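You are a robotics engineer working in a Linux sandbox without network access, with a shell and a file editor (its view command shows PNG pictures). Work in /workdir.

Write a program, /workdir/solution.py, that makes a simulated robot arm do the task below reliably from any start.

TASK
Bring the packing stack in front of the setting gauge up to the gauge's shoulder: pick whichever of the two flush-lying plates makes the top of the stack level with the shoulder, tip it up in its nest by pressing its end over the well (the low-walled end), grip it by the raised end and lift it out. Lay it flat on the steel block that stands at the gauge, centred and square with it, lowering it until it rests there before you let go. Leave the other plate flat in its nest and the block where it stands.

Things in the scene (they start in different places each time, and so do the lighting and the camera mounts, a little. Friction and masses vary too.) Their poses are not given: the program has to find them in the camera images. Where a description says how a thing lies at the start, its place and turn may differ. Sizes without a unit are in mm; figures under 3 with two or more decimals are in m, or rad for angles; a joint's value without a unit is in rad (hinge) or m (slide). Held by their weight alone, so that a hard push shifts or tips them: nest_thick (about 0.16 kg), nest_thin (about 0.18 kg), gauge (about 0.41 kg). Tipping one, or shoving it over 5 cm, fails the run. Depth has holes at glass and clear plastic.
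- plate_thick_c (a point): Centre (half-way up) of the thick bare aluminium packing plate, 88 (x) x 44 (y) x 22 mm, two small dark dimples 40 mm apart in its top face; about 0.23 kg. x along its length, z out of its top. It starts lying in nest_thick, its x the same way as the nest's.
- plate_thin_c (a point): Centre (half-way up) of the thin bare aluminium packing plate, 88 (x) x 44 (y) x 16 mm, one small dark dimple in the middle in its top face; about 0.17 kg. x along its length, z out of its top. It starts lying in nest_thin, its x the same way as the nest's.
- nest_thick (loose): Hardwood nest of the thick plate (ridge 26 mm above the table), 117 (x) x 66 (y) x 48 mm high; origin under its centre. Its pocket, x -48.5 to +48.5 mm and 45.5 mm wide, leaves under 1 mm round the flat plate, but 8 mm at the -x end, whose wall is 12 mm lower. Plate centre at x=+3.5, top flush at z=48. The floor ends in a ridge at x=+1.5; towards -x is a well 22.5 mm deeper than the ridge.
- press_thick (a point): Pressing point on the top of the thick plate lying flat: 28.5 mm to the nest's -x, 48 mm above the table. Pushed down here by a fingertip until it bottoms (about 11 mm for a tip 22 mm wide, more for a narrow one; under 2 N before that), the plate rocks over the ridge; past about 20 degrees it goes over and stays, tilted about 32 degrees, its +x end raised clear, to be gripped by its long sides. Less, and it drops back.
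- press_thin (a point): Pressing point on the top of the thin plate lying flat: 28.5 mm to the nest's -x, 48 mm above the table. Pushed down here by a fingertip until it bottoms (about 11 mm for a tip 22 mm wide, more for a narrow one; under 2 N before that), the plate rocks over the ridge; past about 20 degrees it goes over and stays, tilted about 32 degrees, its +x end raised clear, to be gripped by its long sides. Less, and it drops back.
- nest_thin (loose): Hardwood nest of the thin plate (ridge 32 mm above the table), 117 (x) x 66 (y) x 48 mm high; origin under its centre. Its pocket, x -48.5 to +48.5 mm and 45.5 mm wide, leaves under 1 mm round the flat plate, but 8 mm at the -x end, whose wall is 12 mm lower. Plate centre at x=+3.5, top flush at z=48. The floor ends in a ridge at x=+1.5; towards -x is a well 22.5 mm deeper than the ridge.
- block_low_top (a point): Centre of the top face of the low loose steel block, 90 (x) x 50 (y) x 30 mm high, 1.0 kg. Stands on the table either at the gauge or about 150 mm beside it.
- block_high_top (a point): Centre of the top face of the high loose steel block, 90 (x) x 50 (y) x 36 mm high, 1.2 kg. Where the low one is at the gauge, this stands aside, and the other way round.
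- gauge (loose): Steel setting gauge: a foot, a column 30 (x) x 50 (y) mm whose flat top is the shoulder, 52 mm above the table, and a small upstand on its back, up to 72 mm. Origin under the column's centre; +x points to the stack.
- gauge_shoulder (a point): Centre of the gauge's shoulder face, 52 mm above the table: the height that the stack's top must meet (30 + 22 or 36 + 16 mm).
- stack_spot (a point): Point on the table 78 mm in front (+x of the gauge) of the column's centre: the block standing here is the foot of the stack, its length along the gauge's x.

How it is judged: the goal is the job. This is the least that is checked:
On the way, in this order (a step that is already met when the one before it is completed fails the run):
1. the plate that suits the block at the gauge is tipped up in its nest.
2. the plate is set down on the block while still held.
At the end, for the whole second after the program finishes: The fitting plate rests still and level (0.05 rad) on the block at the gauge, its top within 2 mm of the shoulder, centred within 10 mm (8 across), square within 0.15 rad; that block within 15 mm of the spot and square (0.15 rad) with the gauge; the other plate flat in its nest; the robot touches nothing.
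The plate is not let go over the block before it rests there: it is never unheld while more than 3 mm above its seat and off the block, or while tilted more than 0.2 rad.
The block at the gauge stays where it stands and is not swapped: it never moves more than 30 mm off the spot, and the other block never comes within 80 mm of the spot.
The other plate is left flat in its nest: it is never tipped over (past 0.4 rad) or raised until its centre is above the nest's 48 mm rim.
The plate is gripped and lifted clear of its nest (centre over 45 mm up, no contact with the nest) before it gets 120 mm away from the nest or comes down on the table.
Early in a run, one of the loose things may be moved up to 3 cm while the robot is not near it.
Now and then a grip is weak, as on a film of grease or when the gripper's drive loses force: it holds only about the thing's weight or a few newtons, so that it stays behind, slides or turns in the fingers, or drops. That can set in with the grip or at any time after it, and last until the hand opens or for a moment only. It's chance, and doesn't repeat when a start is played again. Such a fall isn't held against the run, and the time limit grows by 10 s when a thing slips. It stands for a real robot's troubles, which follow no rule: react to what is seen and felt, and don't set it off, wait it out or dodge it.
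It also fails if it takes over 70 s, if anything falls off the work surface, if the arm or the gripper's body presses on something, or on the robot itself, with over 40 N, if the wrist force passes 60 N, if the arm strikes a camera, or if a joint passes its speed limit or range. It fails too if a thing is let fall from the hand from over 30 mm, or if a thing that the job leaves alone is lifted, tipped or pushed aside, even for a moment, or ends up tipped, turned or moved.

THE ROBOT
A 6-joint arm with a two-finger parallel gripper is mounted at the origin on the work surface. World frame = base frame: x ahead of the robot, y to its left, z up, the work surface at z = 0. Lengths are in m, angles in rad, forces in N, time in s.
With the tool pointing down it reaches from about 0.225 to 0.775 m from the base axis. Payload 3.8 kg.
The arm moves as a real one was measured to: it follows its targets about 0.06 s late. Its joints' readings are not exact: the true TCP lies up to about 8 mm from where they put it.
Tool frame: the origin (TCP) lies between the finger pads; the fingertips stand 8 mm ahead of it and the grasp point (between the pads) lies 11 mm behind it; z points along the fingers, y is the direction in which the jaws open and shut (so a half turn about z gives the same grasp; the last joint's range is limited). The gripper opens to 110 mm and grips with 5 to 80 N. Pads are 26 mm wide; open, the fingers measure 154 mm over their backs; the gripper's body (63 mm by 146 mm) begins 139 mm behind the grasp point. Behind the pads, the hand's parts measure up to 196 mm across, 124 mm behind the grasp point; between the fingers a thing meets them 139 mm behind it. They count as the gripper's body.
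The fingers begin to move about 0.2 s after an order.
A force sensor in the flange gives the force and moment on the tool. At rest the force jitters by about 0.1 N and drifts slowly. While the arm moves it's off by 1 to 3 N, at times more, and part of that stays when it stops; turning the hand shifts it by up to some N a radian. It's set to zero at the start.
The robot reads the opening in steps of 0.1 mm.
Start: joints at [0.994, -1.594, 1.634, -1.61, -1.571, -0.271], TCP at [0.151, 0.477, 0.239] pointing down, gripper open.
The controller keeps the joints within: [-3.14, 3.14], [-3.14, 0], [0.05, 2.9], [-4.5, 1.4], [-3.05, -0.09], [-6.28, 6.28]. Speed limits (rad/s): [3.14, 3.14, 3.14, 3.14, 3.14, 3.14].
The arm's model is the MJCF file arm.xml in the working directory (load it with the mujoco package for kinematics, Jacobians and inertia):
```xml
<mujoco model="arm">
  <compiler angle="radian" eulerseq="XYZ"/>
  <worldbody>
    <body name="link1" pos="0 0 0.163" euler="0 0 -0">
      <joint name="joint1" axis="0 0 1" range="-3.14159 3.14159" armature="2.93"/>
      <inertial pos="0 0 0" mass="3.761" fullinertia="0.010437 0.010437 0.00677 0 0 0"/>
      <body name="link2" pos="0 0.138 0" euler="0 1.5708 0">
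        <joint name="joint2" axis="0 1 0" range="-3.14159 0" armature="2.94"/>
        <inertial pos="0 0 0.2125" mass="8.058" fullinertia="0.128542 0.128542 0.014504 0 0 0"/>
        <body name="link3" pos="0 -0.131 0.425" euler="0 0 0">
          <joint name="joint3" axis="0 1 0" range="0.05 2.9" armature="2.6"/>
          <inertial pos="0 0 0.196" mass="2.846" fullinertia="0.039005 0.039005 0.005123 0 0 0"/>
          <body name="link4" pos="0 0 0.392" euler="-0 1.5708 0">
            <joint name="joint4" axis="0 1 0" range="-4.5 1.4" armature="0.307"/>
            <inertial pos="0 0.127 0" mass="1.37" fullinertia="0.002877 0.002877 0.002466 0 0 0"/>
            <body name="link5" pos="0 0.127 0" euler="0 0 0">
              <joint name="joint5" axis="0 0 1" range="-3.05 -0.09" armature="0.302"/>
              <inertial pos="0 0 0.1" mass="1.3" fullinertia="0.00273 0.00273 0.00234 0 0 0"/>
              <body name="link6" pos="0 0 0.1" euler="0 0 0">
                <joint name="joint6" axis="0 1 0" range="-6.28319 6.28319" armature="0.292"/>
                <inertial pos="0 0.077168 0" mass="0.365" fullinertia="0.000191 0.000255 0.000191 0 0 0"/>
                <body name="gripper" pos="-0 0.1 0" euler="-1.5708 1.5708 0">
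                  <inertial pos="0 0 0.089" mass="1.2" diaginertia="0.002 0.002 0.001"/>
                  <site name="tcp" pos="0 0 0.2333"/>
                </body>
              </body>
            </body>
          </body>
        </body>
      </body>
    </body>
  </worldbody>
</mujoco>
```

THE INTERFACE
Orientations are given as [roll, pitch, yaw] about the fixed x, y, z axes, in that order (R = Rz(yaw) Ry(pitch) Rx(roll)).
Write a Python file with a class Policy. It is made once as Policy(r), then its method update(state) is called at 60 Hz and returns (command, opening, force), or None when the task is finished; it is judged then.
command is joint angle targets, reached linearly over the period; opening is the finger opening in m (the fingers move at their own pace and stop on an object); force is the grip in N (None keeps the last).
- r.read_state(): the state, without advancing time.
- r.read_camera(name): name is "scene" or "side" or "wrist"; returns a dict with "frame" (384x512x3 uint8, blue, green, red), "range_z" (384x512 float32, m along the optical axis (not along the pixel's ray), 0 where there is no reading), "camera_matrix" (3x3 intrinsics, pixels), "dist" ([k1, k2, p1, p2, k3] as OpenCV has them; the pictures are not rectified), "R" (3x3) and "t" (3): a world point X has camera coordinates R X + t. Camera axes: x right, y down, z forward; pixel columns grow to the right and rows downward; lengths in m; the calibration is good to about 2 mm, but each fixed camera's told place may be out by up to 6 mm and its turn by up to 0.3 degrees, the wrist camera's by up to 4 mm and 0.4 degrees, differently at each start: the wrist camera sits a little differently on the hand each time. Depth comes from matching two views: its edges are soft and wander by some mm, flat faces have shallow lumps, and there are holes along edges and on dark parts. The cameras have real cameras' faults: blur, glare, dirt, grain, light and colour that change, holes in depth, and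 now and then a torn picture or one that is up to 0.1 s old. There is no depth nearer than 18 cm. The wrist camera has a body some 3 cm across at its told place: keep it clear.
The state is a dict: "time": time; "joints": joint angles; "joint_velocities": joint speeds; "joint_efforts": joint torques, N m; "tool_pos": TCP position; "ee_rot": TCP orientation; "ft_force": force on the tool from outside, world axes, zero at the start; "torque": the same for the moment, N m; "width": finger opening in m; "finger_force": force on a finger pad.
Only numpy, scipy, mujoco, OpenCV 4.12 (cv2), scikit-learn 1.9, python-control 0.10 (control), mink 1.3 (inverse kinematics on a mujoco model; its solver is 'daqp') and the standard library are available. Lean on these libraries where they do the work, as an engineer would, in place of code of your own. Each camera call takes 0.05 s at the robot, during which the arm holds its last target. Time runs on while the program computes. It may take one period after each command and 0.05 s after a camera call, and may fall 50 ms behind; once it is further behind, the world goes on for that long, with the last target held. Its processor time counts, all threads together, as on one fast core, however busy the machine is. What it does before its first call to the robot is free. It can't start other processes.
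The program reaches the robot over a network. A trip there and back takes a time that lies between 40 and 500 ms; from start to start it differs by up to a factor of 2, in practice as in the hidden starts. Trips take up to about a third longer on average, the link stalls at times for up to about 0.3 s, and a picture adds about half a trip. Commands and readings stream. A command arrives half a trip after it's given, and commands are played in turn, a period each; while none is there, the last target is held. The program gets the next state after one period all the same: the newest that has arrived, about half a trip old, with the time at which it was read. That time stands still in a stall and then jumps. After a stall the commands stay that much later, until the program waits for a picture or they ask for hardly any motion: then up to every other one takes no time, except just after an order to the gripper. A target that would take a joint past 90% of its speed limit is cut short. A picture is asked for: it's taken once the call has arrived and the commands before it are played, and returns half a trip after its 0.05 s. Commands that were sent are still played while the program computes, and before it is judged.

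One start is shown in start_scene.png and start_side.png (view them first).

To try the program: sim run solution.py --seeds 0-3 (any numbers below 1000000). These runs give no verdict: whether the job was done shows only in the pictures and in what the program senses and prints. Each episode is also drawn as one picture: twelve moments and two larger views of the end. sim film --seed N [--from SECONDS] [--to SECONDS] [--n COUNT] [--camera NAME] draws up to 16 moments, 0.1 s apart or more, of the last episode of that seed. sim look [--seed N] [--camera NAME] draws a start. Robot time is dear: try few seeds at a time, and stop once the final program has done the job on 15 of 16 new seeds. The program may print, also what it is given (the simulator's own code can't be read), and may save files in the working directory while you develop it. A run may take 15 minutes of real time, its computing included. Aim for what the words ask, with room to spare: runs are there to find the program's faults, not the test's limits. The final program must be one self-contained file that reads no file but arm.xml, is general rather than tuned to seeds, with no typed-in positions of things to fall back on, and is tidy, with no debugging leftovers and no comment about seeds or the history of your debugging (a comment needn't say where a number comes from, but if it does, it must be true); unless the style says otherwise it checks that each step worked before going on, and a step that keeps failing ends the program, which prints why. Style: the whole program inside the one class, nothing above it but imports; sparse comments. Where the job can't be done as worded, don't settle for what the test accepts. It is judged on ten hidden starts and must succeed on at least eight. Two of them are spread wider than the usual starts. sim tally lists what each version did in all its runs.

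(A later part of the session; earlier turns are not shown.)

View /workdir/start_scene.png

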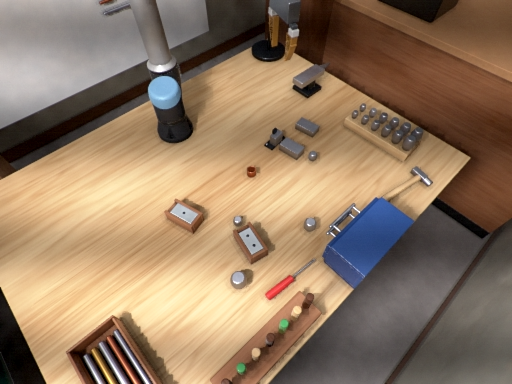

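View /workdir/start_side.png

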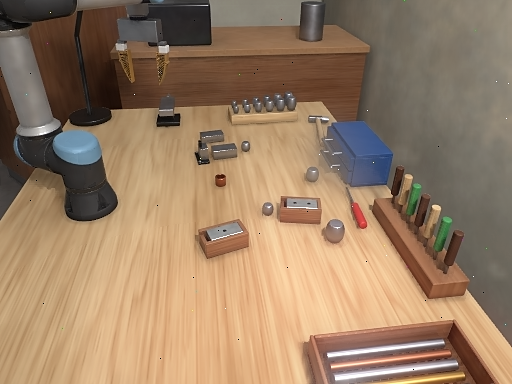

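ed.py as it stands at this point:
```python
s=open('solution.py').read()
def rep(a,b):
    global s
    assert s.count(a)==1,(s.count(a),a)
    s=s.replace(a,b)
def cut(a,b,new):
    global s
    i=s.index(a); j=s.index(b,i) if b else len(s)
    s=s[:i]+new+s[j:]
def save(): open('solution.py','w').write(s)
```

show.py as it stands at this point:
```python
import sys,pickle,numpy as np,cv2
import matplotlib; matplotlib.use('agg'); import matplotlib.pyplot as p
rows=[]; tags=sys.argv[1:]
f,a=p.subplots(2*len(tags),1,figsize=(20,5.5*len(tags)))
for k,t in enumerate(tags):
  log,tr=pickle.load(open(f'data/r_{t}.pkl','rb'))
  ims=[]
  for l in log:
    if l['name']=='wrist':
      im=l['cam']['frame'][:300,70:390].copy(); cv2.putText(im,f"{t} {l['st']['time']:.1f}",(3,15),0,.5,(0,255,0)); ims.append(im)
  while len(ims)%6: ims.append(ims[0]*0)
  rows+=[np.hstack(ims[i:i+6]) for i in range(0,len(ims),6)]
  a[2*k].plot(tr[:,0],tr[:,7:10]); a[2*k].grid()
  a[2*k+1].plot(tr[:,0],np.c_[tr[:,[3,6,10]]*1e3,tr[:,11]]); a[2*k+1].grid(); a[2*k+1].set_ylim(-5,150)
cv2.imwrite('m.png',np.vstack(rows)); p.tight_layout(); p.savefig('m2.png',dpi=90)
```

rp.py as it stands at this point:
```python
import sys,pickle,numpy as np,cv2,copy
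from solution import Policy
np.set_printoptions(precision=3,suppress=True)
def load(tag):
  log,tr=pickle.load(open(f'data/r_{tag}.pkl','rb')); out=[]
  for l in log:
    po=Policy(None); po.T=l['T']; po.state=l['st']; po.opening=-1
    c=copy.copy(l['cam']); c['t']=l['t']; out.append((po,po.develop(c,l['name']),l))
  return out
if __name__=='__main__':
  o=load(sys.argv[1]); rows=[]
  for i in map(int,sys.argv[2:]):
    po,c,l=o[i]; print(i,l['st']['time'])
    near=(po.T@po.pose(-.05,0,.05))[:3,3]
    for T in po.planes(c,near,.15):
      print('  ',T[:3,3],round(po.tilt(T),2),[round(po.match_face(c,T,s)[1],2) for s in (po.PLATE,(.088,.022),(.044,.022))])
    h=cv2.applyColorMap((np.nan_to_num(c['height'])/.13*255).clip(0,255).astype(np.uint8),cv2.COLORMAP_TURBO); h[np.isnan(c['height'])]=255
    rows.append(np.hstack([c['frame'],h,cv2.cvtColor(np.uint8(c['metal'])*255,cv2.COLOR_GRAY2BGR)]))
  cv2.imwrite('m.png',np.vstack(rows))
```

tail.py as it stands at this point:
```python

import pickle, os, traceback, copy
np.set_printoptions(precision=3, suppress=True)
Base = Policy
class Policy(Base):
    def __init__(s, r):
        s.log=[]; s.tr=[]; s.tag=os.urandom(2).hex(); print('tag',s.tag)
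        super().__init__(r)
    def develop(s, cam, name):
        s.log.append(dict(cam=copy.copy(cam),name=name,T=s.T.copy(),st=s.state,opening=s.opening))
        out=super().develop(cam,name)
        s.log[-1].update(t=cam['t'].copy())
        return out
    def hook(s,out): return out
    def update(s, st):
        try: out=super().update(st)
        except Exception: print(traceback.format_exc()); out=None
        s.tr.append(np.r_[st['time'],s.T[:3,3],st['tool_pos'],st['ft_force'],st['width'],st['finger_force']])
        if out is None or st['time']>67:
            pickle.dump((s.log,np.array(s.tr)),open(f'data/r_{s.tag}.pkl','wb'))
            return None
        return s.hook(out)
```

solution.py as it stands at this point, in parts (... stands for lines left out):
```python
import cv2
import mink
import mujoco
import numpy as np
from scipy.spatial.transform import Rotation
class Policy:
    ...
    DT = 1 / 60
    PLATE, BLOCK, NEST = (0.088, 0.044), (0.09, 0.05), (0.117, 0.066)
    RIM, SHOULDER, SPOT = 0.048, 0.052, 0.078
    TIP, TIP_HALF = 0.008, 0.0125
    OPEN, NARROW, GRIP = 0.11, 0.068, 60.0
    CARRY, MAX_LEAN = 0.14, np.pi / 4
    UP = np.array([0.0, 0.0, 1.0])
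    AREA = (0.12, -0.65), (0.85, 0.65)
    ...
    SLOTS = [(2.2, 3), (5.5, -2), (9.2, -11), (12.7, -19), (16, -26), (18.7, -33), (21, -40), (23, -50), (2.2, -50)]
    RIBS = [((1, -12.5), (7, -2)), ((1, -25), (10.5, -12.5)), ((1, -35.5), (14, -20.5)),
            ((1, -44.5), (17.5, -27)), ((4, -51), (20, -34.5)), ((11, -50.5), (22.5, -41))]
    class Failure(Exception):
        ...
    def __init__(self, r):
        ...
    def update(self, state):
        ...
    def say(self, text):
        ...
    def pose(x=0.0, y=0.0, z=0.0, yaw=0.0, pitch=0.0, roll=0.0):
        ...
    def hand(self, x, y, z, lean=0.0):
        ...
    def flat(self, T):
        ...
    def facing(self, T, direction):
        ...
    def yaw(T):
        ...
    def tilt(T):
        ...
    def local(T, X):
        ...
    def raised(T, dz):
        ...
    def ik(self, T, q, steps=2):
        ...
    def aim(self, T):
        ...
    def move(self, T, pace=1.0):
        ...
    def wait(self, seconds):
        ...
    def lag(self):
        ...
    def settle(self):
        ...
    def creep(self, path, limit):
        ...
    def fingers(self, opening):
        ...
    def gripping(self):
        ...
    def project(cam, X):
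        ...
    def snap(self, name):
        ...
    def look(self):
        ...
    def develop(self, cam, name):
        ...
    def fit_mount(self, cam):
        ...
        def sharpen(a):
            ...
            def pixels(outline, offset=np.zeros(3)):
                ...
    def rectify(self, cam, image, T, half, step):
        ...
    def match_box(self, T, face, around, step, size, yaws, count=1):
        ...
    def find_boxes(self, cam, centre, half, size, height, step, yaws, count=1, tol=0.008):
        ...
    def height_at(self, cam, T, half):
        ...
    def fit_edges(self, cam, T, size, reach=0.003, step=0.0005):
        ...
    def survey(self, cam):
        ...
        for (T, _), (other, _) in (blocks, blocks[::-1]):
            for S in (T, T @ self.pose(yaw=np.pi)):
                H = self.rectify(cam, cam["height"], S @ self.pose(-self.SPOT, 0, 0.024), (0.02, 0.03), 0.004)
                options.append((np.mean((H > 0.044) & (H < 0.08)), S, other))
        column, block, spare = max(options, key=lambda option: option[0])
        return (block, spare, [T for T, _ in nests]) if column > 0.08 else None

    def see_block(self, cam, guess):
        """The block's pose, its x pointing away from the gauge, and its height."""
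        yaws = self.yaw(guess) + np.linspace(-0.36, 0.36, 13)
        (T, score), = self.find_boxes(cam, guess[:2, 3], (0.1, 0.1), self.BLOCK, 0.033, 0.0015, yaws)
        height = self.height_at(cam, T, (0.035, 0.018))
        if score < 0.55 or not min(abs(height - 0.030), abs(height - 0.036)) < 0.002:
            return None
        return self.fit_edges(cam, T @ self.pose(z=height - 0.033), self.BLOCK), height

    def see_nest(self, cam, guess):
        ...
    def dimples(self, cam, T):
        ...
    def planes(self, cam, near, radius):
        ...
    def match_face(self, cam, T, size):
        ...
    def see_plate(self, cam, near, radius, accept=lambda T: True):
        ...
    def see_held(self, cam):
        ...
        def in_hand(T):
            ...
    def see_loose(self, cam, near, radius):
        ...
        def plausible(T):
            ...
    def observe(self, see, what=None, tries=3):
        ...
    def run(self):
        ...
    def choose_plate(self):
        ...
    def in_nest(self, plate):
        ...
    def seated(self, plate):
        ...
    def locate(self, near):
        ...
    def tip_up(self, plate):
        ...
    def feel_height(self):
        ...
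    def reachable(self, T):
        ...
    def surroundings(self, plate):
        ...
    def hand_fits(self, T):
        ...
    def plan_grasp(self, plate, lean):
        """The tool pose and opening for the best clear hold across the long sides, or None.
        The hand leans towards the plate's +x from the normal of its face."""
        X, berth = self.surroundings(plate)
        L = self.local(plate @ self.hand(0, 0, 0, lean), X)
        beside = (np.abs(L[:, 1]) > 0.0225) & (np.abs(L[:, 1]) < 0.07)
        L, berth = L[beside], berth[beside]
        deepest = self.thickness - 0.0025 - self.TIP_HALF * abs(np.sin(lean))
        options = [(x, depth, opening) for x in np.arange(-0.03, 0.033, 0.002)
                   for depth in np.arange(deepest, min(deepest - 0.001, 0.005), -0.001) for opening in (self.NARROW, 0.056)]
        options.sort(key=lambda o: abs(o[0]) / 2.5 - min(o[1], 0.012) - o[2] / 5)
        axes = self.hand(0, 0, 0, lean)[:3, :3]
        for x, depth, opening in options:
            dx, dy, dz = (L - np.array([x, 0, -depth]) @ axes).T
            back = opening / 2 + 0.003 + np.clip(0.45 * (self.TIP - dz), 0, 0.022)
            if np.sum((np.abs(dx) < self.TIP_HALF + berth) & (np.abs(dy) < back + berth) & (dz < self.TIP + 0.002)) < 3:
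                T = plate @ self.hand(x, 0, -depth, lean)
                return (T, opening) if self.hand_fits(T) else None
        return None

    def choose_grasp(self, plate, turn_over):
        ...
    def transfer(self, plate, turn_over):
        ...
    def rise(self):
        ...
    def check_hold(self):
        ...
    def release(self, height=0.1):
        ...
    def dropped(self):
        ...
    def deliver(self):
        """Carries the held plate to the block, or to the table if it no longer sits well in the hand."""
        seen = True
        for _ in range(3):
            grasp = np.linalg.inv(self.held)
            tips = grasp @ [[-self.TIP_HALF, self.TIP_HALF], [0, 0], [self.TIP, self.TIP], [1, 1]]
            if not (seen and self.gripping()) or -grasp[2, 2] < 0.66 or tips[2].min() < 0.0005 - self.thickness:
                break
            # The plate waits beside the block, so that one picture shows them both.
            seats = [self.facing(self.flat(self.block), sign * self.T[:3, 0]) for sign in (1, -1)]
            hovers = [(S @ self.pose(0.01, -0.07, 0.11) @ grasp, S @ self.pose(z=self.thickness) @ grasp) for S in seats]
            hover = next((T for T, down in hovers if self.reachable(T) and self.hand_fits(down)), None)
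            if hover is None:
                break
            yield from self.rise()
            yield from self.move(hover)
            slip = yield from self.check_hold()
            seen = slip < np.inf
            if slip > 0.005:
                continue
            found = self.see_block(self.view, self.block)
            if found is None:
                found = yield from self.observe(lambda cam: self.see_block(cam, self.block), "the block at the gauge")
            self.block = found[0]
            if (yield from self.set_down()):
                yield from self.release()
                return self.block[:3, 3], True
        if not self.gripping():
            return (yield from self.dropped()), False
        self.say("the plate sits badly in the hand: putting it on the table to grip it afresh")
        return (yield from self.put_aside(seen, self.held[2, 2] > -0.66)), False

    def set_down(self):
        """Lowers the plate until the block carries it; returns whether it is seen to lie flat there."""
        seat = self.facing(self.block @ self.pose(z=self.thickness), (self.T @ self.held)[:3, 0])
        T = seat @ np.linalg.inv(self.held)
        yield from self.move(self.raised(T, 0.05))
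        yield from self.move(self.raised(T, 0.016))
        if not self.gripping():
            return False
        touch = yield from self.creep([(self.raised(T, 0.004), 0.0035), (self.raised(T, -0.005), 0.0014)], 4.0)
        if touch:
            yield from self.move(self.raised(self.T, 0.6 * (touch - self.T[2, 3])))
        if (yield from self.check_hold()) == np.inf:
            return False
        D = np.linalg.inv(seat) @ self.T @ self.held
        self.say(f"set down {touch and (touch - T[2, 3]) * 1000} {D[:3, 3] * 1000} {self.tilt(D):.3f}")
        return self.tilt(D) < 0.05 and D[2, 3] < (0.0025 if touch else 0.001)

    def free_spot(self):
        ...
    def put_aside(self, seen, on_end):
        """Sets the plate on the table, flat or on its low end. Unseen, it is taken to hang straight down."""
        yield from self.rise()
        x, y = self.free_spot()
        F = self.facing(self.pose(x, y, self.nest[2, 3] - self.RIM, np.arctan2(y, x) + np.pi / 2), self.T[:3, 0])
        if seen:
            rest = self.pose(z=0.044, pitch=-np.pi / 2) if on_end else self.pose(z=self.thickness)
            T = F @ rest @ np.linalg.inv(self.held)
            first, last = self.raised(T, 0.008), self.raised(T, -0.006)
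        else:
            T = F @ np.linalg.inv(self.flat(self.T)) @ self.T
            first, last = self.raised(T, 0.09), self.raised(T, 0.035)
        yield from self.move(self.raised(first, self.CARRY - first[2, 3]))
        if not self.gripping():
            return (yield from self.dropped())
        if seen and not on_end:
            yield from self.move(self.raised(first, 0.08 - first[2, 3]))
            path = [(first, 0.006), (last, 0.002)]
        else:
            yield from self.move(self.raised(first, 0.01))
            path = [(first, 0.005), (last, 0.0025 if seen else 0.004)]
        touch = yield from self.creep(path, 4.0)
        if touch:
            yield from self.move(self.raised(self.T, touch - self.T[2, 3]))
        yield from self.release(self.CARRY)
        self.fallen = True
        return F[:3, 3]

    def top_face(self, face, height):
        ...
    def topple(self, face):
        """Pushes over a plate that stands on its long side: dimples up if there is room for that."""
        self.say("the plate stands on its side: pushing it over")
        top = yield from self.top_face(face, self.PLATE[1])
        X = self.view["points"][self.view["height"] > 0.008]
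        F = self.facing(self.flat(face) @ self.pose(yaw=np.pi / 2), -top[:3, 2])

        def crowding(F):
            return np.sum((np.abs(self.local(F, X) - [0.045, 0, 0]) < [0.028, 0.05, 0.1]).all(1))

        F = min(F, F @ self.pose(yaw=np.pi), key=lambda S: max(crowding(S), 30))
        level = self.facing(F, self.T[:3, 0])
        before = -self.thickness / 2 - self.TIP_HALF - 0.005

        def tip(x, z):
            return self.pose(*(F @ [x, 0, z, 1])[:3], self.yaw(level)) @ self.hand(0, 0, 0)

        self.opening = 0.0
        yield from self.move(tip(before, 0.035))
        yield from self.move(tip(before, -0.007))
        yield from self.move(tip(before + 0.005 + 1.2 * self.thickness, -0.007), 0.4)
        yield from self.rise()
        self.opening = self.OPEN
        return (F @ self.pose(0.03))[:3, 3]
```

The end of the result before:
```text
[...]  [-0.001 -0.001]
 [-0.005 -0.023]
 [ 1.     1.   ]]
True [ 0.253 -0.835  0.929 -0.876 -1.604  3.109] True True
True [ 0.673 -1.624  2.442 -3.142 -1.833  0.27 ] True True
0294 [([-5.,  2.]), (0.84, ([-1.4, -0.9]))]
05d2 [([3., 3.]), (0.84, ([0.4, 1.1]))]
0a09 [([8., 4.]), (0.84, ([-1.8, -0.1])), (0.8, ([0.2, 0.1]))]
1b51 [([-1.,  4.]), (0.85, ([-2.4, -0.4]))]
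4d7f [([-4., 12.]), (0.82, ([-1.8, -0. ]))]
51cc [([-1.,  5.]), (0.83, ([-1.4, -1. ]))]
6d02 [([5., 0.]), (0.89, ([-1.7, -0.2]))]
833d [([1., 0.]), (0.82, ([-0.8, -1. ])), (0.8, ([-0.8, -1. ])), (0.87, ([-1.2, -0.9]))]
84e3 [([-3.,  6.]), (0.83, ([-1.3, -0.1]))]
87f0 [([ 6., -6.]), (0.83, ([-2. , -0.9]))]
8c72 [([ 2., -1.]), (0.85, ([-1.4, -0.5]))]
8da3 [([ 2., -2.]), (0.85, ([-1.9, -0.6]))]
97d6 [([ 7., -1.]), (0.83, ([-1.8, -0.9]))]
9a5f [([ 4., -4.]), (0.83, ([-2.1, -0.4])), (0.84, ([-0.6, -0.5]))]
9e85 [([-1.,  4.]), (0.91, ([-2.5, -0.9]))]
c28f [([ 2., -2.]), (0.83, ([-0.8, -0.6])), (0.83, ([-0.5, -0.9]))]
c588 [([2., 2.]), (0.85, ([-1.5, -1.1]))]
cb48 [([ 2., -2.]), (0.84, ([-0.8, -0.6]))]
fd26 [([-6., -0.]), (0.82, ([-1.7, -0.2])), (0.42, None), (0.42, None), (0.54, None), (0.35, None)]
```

```bash
cd /workdir; python - <<'E'
from ed import *
rep("deepest = self.thickness - 0.0025 - self.TIP_HALF * abs(np.sin(lean))","deepest = self.thickness - self.TIP_HALF * abs(np.sin(lean)) - (0.0025 if plate[2, 2] > 0.5 else 0.0055)")
rep("def see_block(self, cam, guess):","def see_block(self, cam, guess, least=0.55):")
rep("if score < 0.55 or not min(","if score < least or not min(")
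rep('''            found = self.see_block(self.view, self.block)
            if found is None:
                found = yield from self.observe(lambda cam: self.see_block(cam, self.block), "the block at the gauge")
            self.block = found[0]
''','''            found = self.see_block(self.view, self.block, 0.7)
            if found:
                self.block = found[0]
''')
rep("[(self.raised(T, 0.004), 0.0035), (self.raised(T, -0.005), 0.0014)]","[(self.raised(T, 0.003), 0.0026), (self.raised(T, -0.005), 0.0012)]")
rep('''        self.say(f"set down {touch and (touch - T[2, 3]) * 1000} {D[:3, 3] * 1000} {self.tilt(D):.3f}")
''','')
cut("        if seen:\n            rest =","        if touch:\n            yield from self.move(self.raised(self.T, touch",'''        if seen:
            rest = self.pose(z=0.044, pitch=-np.pi / 2) if on_end else self.pose(z=self.thickness)
            T = F @ rest @ np.linalg.inv(self.held)
            start, goal = self.raised(T, 0.012), (self.raised(T, -0.006), 0.002)
        else:
            T = F @ np.linalg.inv(self.flat(self.T)) @ self.T
            start, goal = self.raised(T, 0.095), (self.raised(T, 0.04), 0.003)
        yield from self.move(self.raised(start, self.CARRY - start[2, 3]))
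        if not self.gripping():
            return (yield from self.dropped())
        yield from self.move(start)
        touch = yield from self.creep([goal], 4.0)
''')
cut("        X = self.view[\"points\"][self.view[\"height\"] > 0.008]",None,'''        X = self.view["points"][self.view["height"] > 0.008]
        F = self.facing(self.flat(face) @ self.pose(yaw=np.pi / 2), -top[:3, 2])
        before = -self.thickness / 2 - self.TIP_HALF - 0.005

        def crowding(S, centre, half):
            return np.sum((np.abs(self.local(S, X) - centre) < half).all(1))

        options = [S @ self.pose(y=y) for S in (F, F @ self.pose(yaw=np.pi)) for y in (0, 0.015, -0.015, 0.03, -0.03)
                   if crowding(S, [0.042, 0, 0], [0.026, 0.048, 0.1]) < 30
                   and crowding(S, [before - 0.002, y, 0.04], [0.015, 0.02, 0.052]) < 5]
        if not options:
            raise self.Failure("there is no room to push the plate over")
        F = options[0]
        yaw = self.yaw(self.facing(F, self.T[:3, 0]))

        def tip(x, z):
            return self.pose(*F[:3] @ [x, 0, z, 1], yaw) @ self.hand(0, 0, 0)

        self.opening = 0.0
        yield from self.move(tip(before, 0.04))
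        yield from self.move(tip(before, 0.004))
        if (yield from self.creep([(tip(before, -0.007), 0.003)], 5.0)) is None:
            yield from self.move(tip(before + 0.005 + 1.2 * self.thickness, -0.007), 0.4)
        yield from self.rise()
        self.opening = self.OPEN
        return F[:3] @ [0.03, 0, 0, 1]
''')
save()
E
python - <<'E'
t=open('/workdir/tail.py').read()
t=t.replace("if out is None or st['time']>67:","if out is None or (st['time']>69 and not hasattr(s,'sv')):\n            s.sv=1").replace("            return None\n        return s.hook","        if out is None: return None\n        return s.hook")
t+='''    def check_hold(s):
        v=yield from super().check_hold(); s.say(f"  slip {v*1000:.1f} w {s.state['width']*1000:.1f} f {s.state['finger_force']:.0f}"); return v
    def locate(s,near):
        v=yield from super().locate(near); s.say(f"  found {v[1]} {v[0][:3,3]} tilt {s.tilt(v[0]):.2f}"); return v
'''
open('/workdir/tail.py','w').write(t)
E
. mk.sh; mk D "s.T[2,3]>0.11" 0.0439 0.8 0.1; mk B "near>0.05" 0.0 0.7 99;  mk A "near>0.08" 0.0436 0.6 0.3
for m in D:17-18 B:15-16 A:19-20; do sim run dev_${m%:*}.py --seeds ${m#*:} ; done
```

```text
seed 17: ran (37.7 s, 0.51 s of it while the program computed)
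  peaks (forces smoothed over 0.04 s; joint_speed as a share of its limit): {'wrist_N': 16.81, 'joint_speed': 0.66}
  printed:
    tag 965d
      3.5 s  the block is 29.8 mm high: the 22 mm plate fits
     14.3 s    found top [ 0.425 -0.298  0.05 ] tilt 0.56
     17.8 s    slip 1.3 w 40.7 f 60
     18.1 s  INJECT
     19.8 s    slip inf w 0.5 f 0
     19.8 s  the plate has slipped out of the hand
     21.9 s    found top [ 0.434 -0.299  0.054] tilt 0.45
     25.4 s    slip 1.1 w 41.2 f 60
     28.1 s    slip 0.5 w 41.2 f 60
     33.7 s    slip 0.7 w 41.2 f 60
     36.1 s    found top [0.477 0.209 0.056] tilt 0.01
     36.1 s  off by 0.5 mm along, 0.5 mm across, 0.1 mm in height; turned 0.002, tilted 0.006 rad
     36.1 s  done: the plate lies on the block, level with the shoulder, top face up
seed 18: ran (46.33 s, 0.28 s of it while the program computed)
  peaks (forces smoothed over 0.04 s; joint_speed as a share of its limit): {'wrist_N': 18.97, 'joint_speed': 0.69}
  printed:
    tag 3d56
      4.0 s  the block is 29.8 mm high: the 22 mm plate fits
     14.7 s    found top [ 0.487 -0.072  0.049] tilt 0.55
     18.7 s    slip 1.4 w 40.8 f 60
     19.0 s  INJECT
     20.4 s    slip inf w 50.0 f 0
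     20.4 s  the plate has slipped out of the hand
     22.1 s    found end [ 0.511 -0.055  0.118] tilt 0.03
     28.4 s    slip 4.4 w 41.3 f 60
     33.6 s    slip 1.9 w 41.3 f 60
     41.0 s    slip 1.1 w 41.3 f 60
     44.6 s    found top [0.618 0.205 0.057] tilt 0.01
     44.6 s  off by 0.1 mm along, 0.6 mm across, 0.6 mm in height; turned 0.018, tilted 0.004 rad
     44.6 s  done: the plate lies on the block, level with the shoulder, top face up
seed 17 drawn, picture: /workdir/pics/film_38_17.png
seed 18 drawn, picture: /workdir/pics/film_38_18.png
2 run
seed 15: ran (53.64 s, 0.24 s of it while the program computed)
  peaks (forces smoothed over 0.04 s; joint_speed as a share of its limit): {'wrist_N': 25.12, 'joint_speed': 0.72}
  printed:
    tag 2b36
      3.9 s  the block is 30.0 mm high: the 22 mm plate fits
     16.7 s    found top [ 0.659 -0.232  0.05 ] tilt 0.56
     20.8 s    slip 1.6 w 41.0 f 60
     21.7 s  INJECT
     23.8 s    slip 66.7 w 40.1 f 60
     23.8 s  the plate sits badly in the hand: putting it on the table to grip it afresh
     32.4 s    found end [0.502 0.199 0.092] tilt 0.02
     38.9 s    slip 4.5 w 41.5 f 60
     42.2 s    slip 0.8 w 41.5 f 60
     48.7 s    slip 1.0 w 41.5 f 60
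     51.9 s    found top [0.429 0.309 0.056] tilt 0.02
     51.9 s  off by 2.0 mm along, 1.3 mm across, 0.3 mm in height; turned 0.001, tilted 0.003 rad
     51.9 s  done: the plate lies on the block, level with the shoulder, top face up
seed 16: ran (43.98 s, 0.1 s of it while the program computed)
  peaks (forces smoothed over 0.04 s; joint_speed as a share of its limit): {'wrist_N': 14.66, 'joint_speed': 0.75}
  printed:
    tag d010
      3.5 s  the block is 30.1 mm high: the 22 mm plate fits
     13.6 s    found top [ 0.424 -0.415  0.05 ] tilt 0.56
     16.6 s    slip 1.4 w 40.8 f 60
     17.6 s  INJECT
     19.3 s    slip 78.8 w 39.6 f 60
     19.3 s  the plate sits badly in the hand: putting it on the table to grip it afresh
     26.5 s    found end [ 0.596 -0.067  0.093] tilt 0.04
     31.6 s    slip 3.6 w 41.3 f 60
     34.9 s    slip 1.4 w 41.3 f 60
     39.7 s    slip 0.8 w 41.3 f 60
     42.5 s    found top [0.532 0.162 0.056] tilt 0.01
     42.5 s  off by 2.0 mm along, 1.6 mm across, 0.2 mm in height; turned 0.021, tilted 0.004 rad
     42.5 s  done: the plate lies on the block, level with the shoulder, top face up
seed 15 drawn, picture: /workdir/pics/film_40_15.png
seed 16 drawn, picture: /workdir/pics/film_40_16.png
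2 run
seed 19: stopped at 80.00 s: out of time (80.0 s, 0.62 s of it while the program computed)
  peaks (forces smoothed over 0.04 s; joint_speed as a share of its limit): {'wrist_N': 12.55, 'joint_speed': 0.66}
  printed:
    tag 71b4
      3.8 s  the block is 29.9 mm high: the 22 mm plate fits
     14.0 s    found top [ 0.541 -0.313  0.05 ] tilt 0.55
     17.4 s    slip 1.2 w 40.8 f 60
     18.4 s  INJECT
     19.4 s    slip inf w 50.0 f 0
     19.4 s  the plate has slipped out of the hand
     20.9 s    found top [ 0.586 -0.087  0.051] tilt 0.54
     24.5 s    slip 4.3 w 35.0 f 60
     26.6 s    slip 1.2 w 34.9 f 60
     32.4 s    slip 0.3 w 34.9 f 60
     34.9 s    found top [0.546 0.162 0.051] tilt 0.01
     34.9 s  off by 0.1 mm along, 0.9 mm across, 5.6 mm in height; turned 0.053, tilted 0.007 rad
     38.6 s    slip 1.1 w 39.7 f 60
     40.3 s    slip 0.4 w 39.7 f 60
     46.3 s    slip 0.5 w 39.7 f 63
     48.8 s    found top [0.546 0.162 0.051] tilt 0.01
     48.8 s  off by 0.5 mm along, 0.9 mm across, 5.6 mm in height; turned 0.002, tilted 0.001 rad
     52.5 s    slip 1.2 w 39.7 f 60
     54.4 s    slip 0.7 w 39.7 f 60
     60.3 s    slip 0.8 w 39.7 f 62
     62.8 s    found top [0.546 0.162 0.051] tilt 0.01
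     62.8 s  off by 0.4 mm along, 0.5 mm across, 5.6 mm in height; turned 0.001, tilted 0.002 rad
     66.5 s    slip 1.0 w 39.7 f 60
     68.3 s    slip 0.4 w 39.7 f 60
     74.6 s    slip 0.8 w 39.7 f 63
     77.0 s    found top [0.546 0.162 0.051] tilt 0.01
     77.0 s  off by 0.3 mm along, 0.6 mm across, 5.6 mm in height; turned 0.003, tilted 0.007 rad
seed 20: ran (62.67 s, 0.31 s of it while the program computed)
  peaks (forces smoothed over 0.04 s; joint_speed as a share of its limit): {'wrist_N': 20.03, 'joint_speed': 0.75}
  printed:
    tag ec51
      3.8 s  the block is 35.8 mm high: the 16 mm plate fits
     15.6 s    found top [ 0.475 -0.313  0.051] tilt 0.56
     19.4 s    slip 0.8 w 40.7 f 60
     20.4 s  INJECT
     21.2 s    slip inf w 43.6 f 0
     21.2 s  the plate has slipped out of the hand
     24.2 s    found bottom [ 0.545 -0.015  0.021] tilt 0.01
     29.1 s    slip 2.5 w 40.2 f 60
     29.8 s  the plate is upside down: standing it on end to turn it over
     39.0 s    found end [ 0.281 -0.217  0.092] tilt 0.05
     47.9 s    slip inf w 38.6 f 60
     51.5 s    slip 4.6 w 38.6 f 60
     58.0 s    slip 1.2 w 38.7 f 60
     61.0 s    found top [0.529 0.069 0.057] tilt 0.01
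     61.0 s  off by 1.4 mm along, 1.7 mm across, 0.0 mm in height; turned 0.026, tilted 0.001 rad
     61.0 s  done: the plate lies on the block, level with the shoulder, top face up
seed 19 drawn, picture: /workdir/pics/film_42_19.png
seed 20 drawn, picture: /workdir/pics/film_42_20.png
2 run
```

```bash
cd /workdir; python show.py 71b4 ec51; sim film --seed 20 --from 26 --to 60 --n 16 --camera side
```

View /workdir/m.png

View /workdir/pics/part_4_20.png

```text
picture: /workdir/pics/part_4_20.png
```

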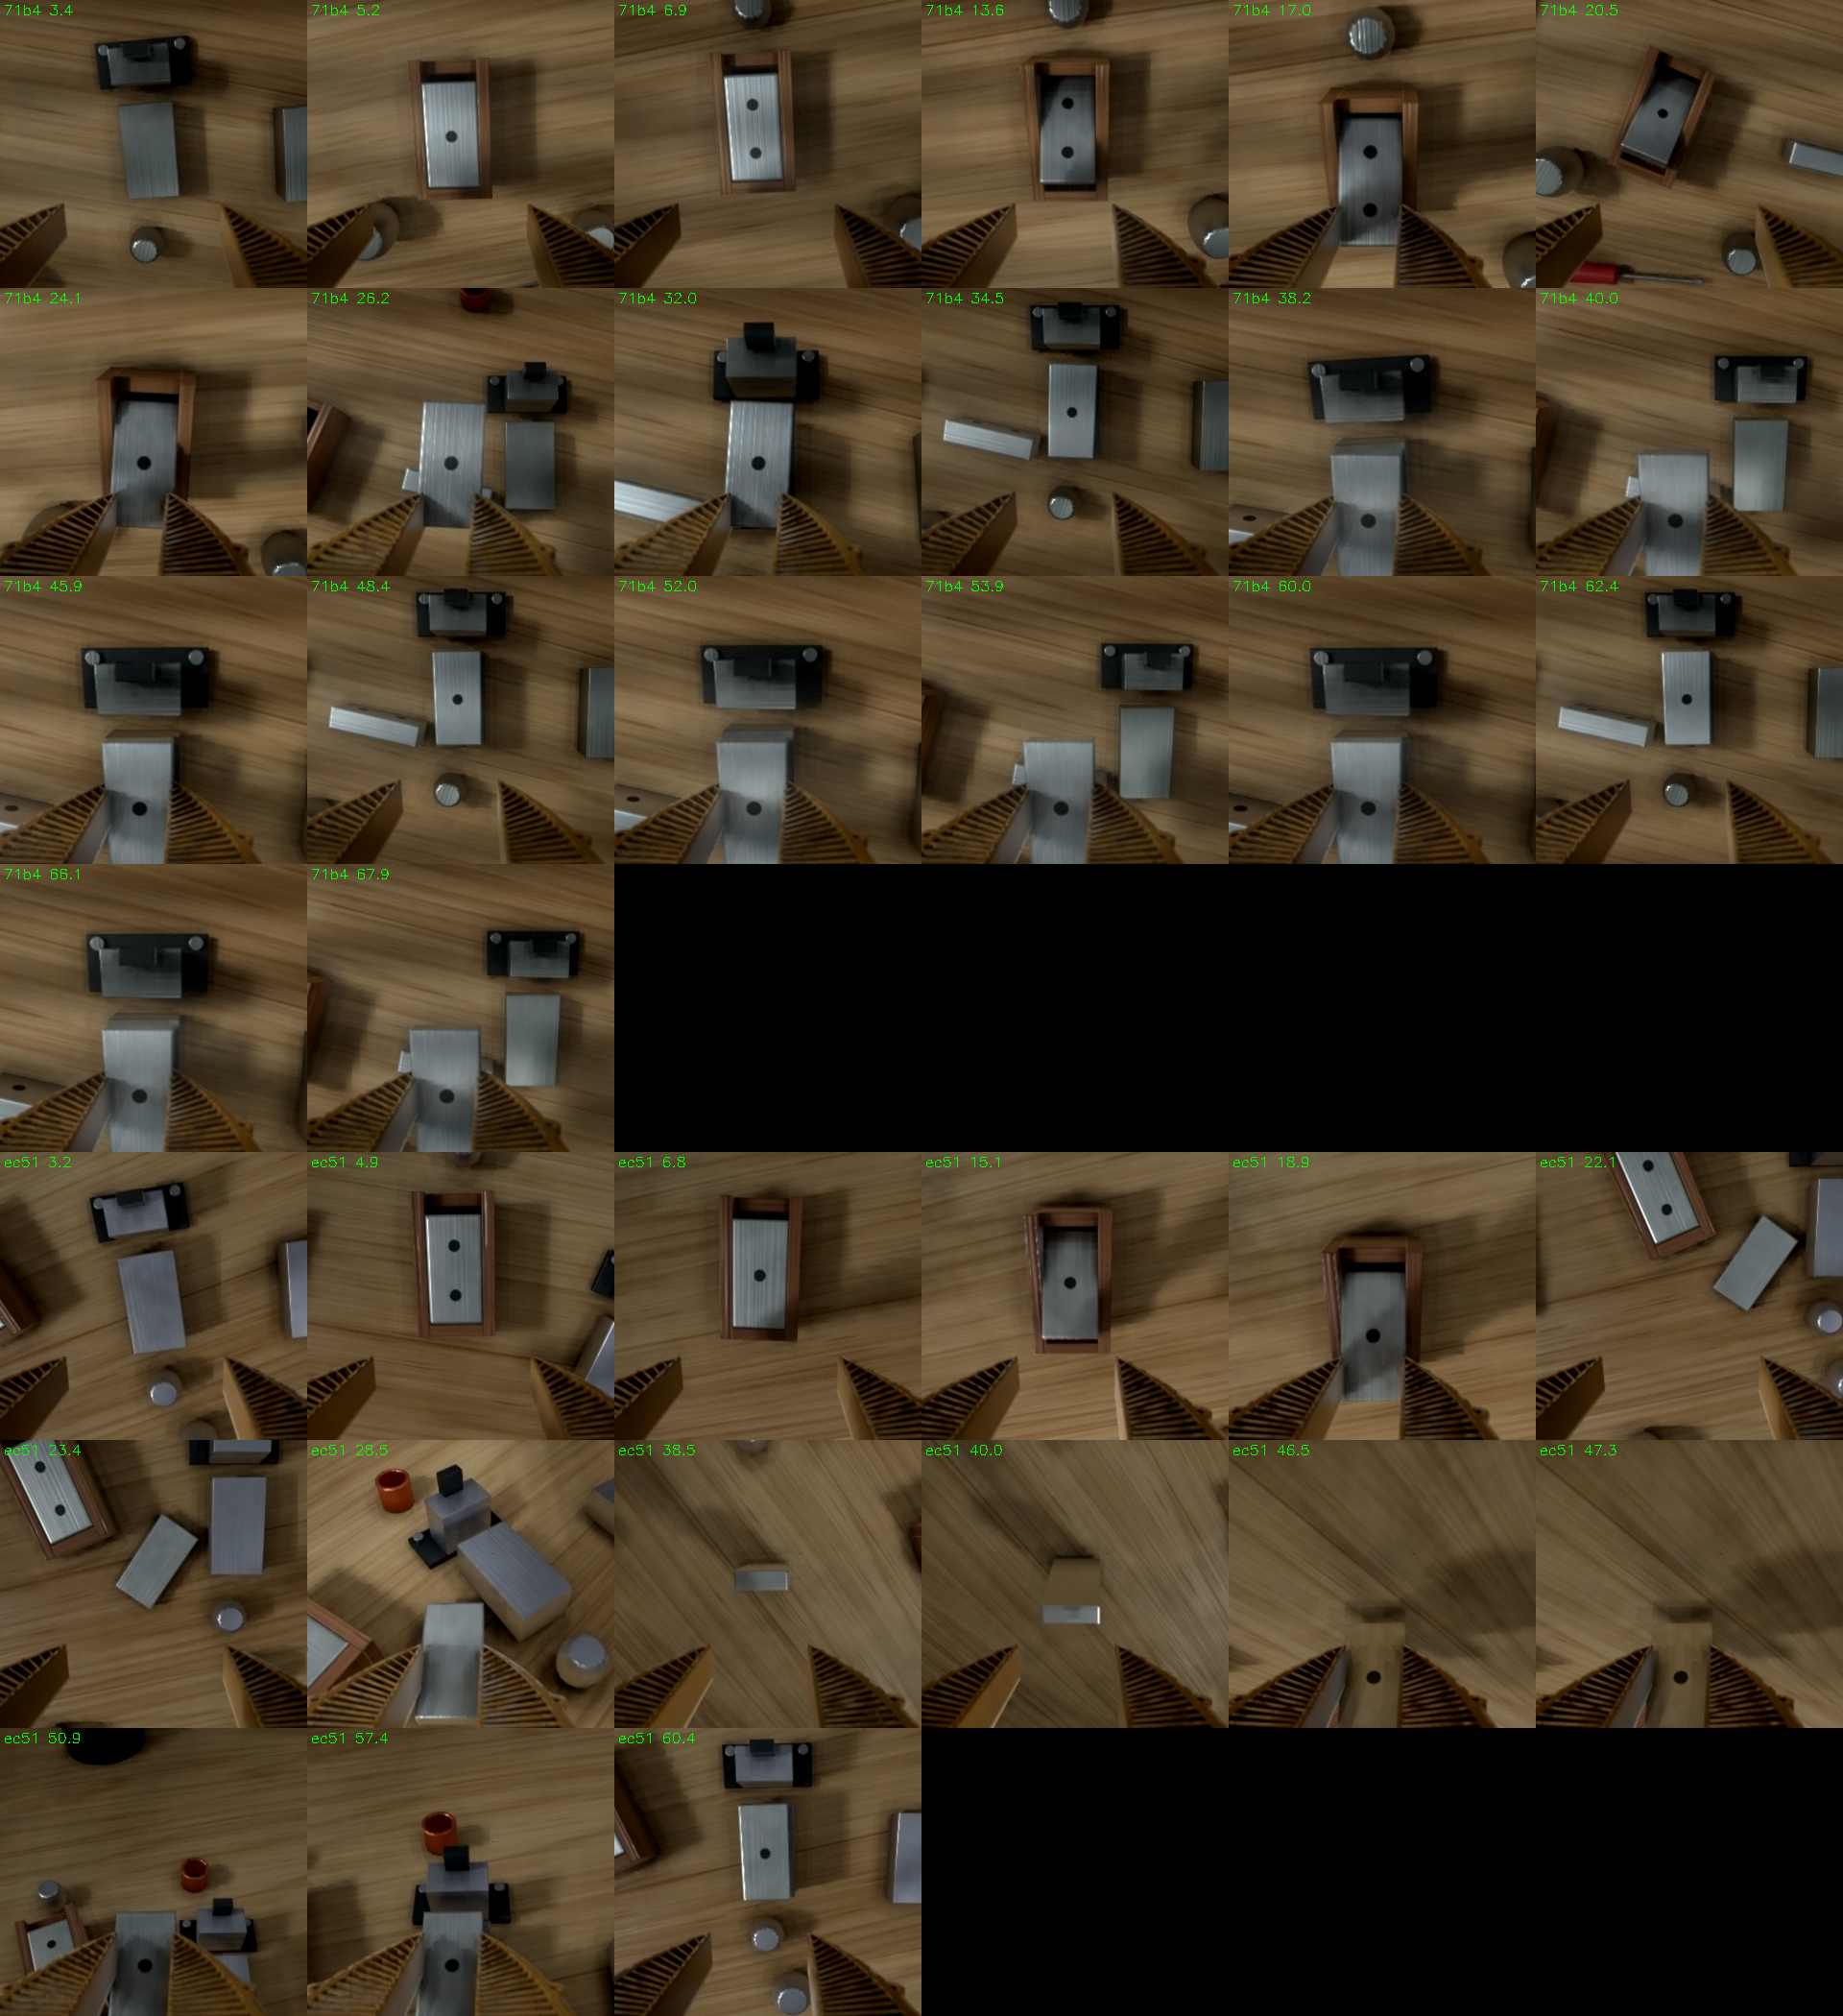

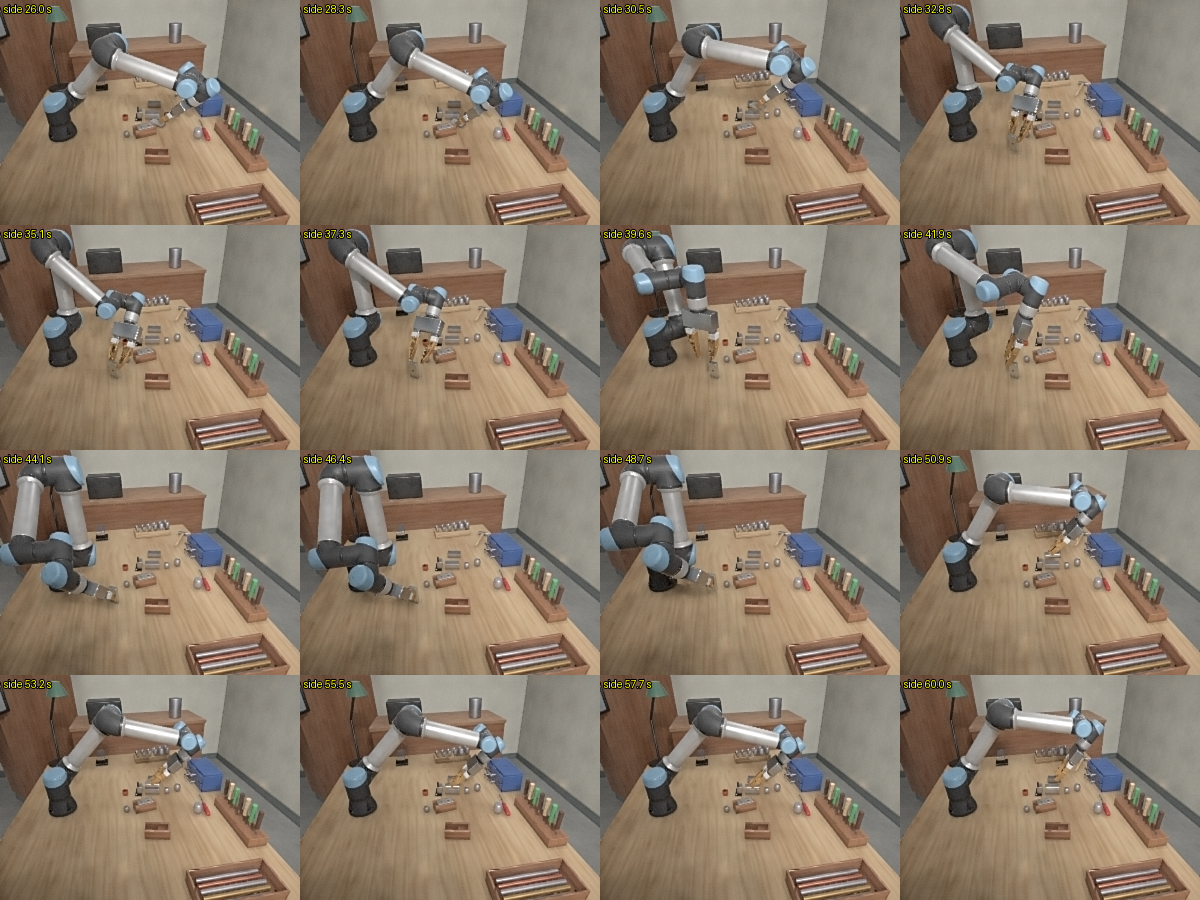

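```bash
cd /workdir; cat > t11.py <<'E'
from rp import *
import glob
seen=set()
for f in sorted(glob.glob('data/r_*.pkl')):
  o=load(f[7:11]); po,cam,_=o[0]; blk,sp,ns=po.survey(cam)
  key=tuple(np.round(blk[:2,3],2))
  if key in seen: continue
  seen.add(key)
  lo, hi = np.array(po.AREA); area, yaws = ((lo + hi) / 2, (hi - lo) / 2), np.linspace(-np.pi / 2, np.pi / 2, 18, endpoint=False)
  n=po.find_boxes(cam,*area,(0.108,.066),.048,.004,yaws,3); b=po.find_boxes(cam,*area,po.BLOCK,.032,.004,yaws,3,.007)
  col=[]
  for T,_ in b[:2]:
    for S in (T,T@po.pose(yaw=np.pi)):
      H=po.rectify(cam,cam['height'],S@po.pose(-.078,0,.024),(.02,.03),.004); col.append(np.mean((H>.044)&(H<.08)))
  p1,c1,_=o[1]; b0,h=p1.see_block(c1,blk); sh=p1.height_at(c1,b0@po.pose(-.071,0,.052-h),(.004,.018))
  mv=[]
  for p,c,l in o[2:4]:
    if l['st']['width']>.1:
      g=min(ns,key=lambda T:np.linalg.norm((T-p.T)[:2,3])); r=p.see_nest(c,g); mv.append(r and round(np.linalg.norm((r[0]-g)[:2,3])*1e3))
  H=cam['height'];P=cam['points']; tb=np.nanpercentile(H[(P[...,0]>.75)&(P[...,0]<.9)&(abs(P[...,1]-.15)<.15)],98)
  print(f[7:11],np.array([s for _,s in n]),np.array([s for _,s in b]),np.sort(col)[::-1][:2],round(sh*1e3,1),mv,blk[:2,3],round(po.yaw(b0),2),round(tb,3))
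E
python t11.py
```

```text
0294 [0.787 0.78  0.327] [0.693 0.455 0.309] [0.442 0.   ] 51.8 [9] [0.545 0.26 ] 0.28 0.124
05d2 [0.809 0.796 0.401] [0.813 0.673 0.309] [0.473 0.   ] 52.1 [6] [0.645 0.184] 0.07 0.123
0a09 [0.768 0.757 0.316] [0.737 0.736 0.309] [0.503 0.   ] 52.5 [2] [0.529 0.172] 0.08 0.123
1b51 [0.787 0.759 0.322] [0.792 0.766 0.309] [0.448 0.   ] 52.3 [3, 6] [0.585 0.14 ] -0.11 0.122
2b36 [0.826 0.792 0.343] [0.627 0.517 0.309] [0.485 0.   ] 52.0 [5, 7] [0.425 0.312] 0.3 0.124
3d56 [0.81  0.789 0.323] [0.82  0.814 0.309] [0.467 0.   ] 51.8 [9] [0.621 0.212] 0.07 0.124
4d7f [0.744 0.736 0.33 ] [0.754 0.547 0.31 ] [0.364 0.   ] 52.3 [3] [0.549 0.22 ] -0.25 0.122
51cc [0.733 0.719 0.365] [0.752 0.518 0.321] [0.37 0.  ] 52.0 [7] [0.441 0.336] -0.06 0.124
6d02 [0.76  0.728 0.389] [0.781 0.771 0.309] [0.406 0.   ] 52.0 [2] [0.517 0.156] 0.03 0.124
71b4 [0.813 0.802 0.385] [0.758 0.717 0.309] [0.394 0.   ] 52.0 [8, 7] [0.541 0.164] 0.25 0.124
833d [0.787 0.748 0.407] [0.778 0.703 0.318] [0.515 0.   ] 51.7 [4, 8] [0.549 0.268] -0.12 0.125
84e3 [0.837 0.779 0.332] [0.707 0.618 0.309] [0.455 0.   ] 52.0 [10] [0.525 0.204] 0.1 0.122
87f0 [0.852 0.765 0.313] [0.728 0.72  0.309] [0.339 0.   ] 52.1 [3, 10] [0.553 0.232] 0.16 0.124
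8c72 [0.834 0.787 0.366] [0.772 0.766 0.309] [0.515 0.   ] 52.1 [5, 9] [0.453 0.284] 0.01 0.123
8da3 [0.763 0.745 0.333] [0.751 0.683 0.316] [0.424 0.   ] 51.9 [6] [0.593 0.188] -0.13 0.123
965d [0.82  0.736 0.35 ] [0.813 0.728 0.309] [0.515 0.   ] 51.6 [1, 9] [0.477 0.212] -0.16 0.124
97d6 [0.804 0.802 0.408] [0.713 0.703 0.309] [0.412 0.   ] 51.7 [7, 9] [0.509 0.28 ] -0.0 0.124
9a5f [0.793 0.751 0.332] [0.771 0.657 0.311] [0.558 0.   ] 51.8 [9] [0.597 0.192] -0.09 0.123
c588 [0.783 0.731 0.34 ] [0.704 0.589 0.309] [0.376 0.   ] 52.0 [9, 9] [0.489 0.308] 0.27 0.123
ec51 [0.761 0.739 0.341] [0.793 0.672 0.331] [0.467 0.   ] 51.9 [7, 5] [0.525 0.072] -0.21 0.123
```

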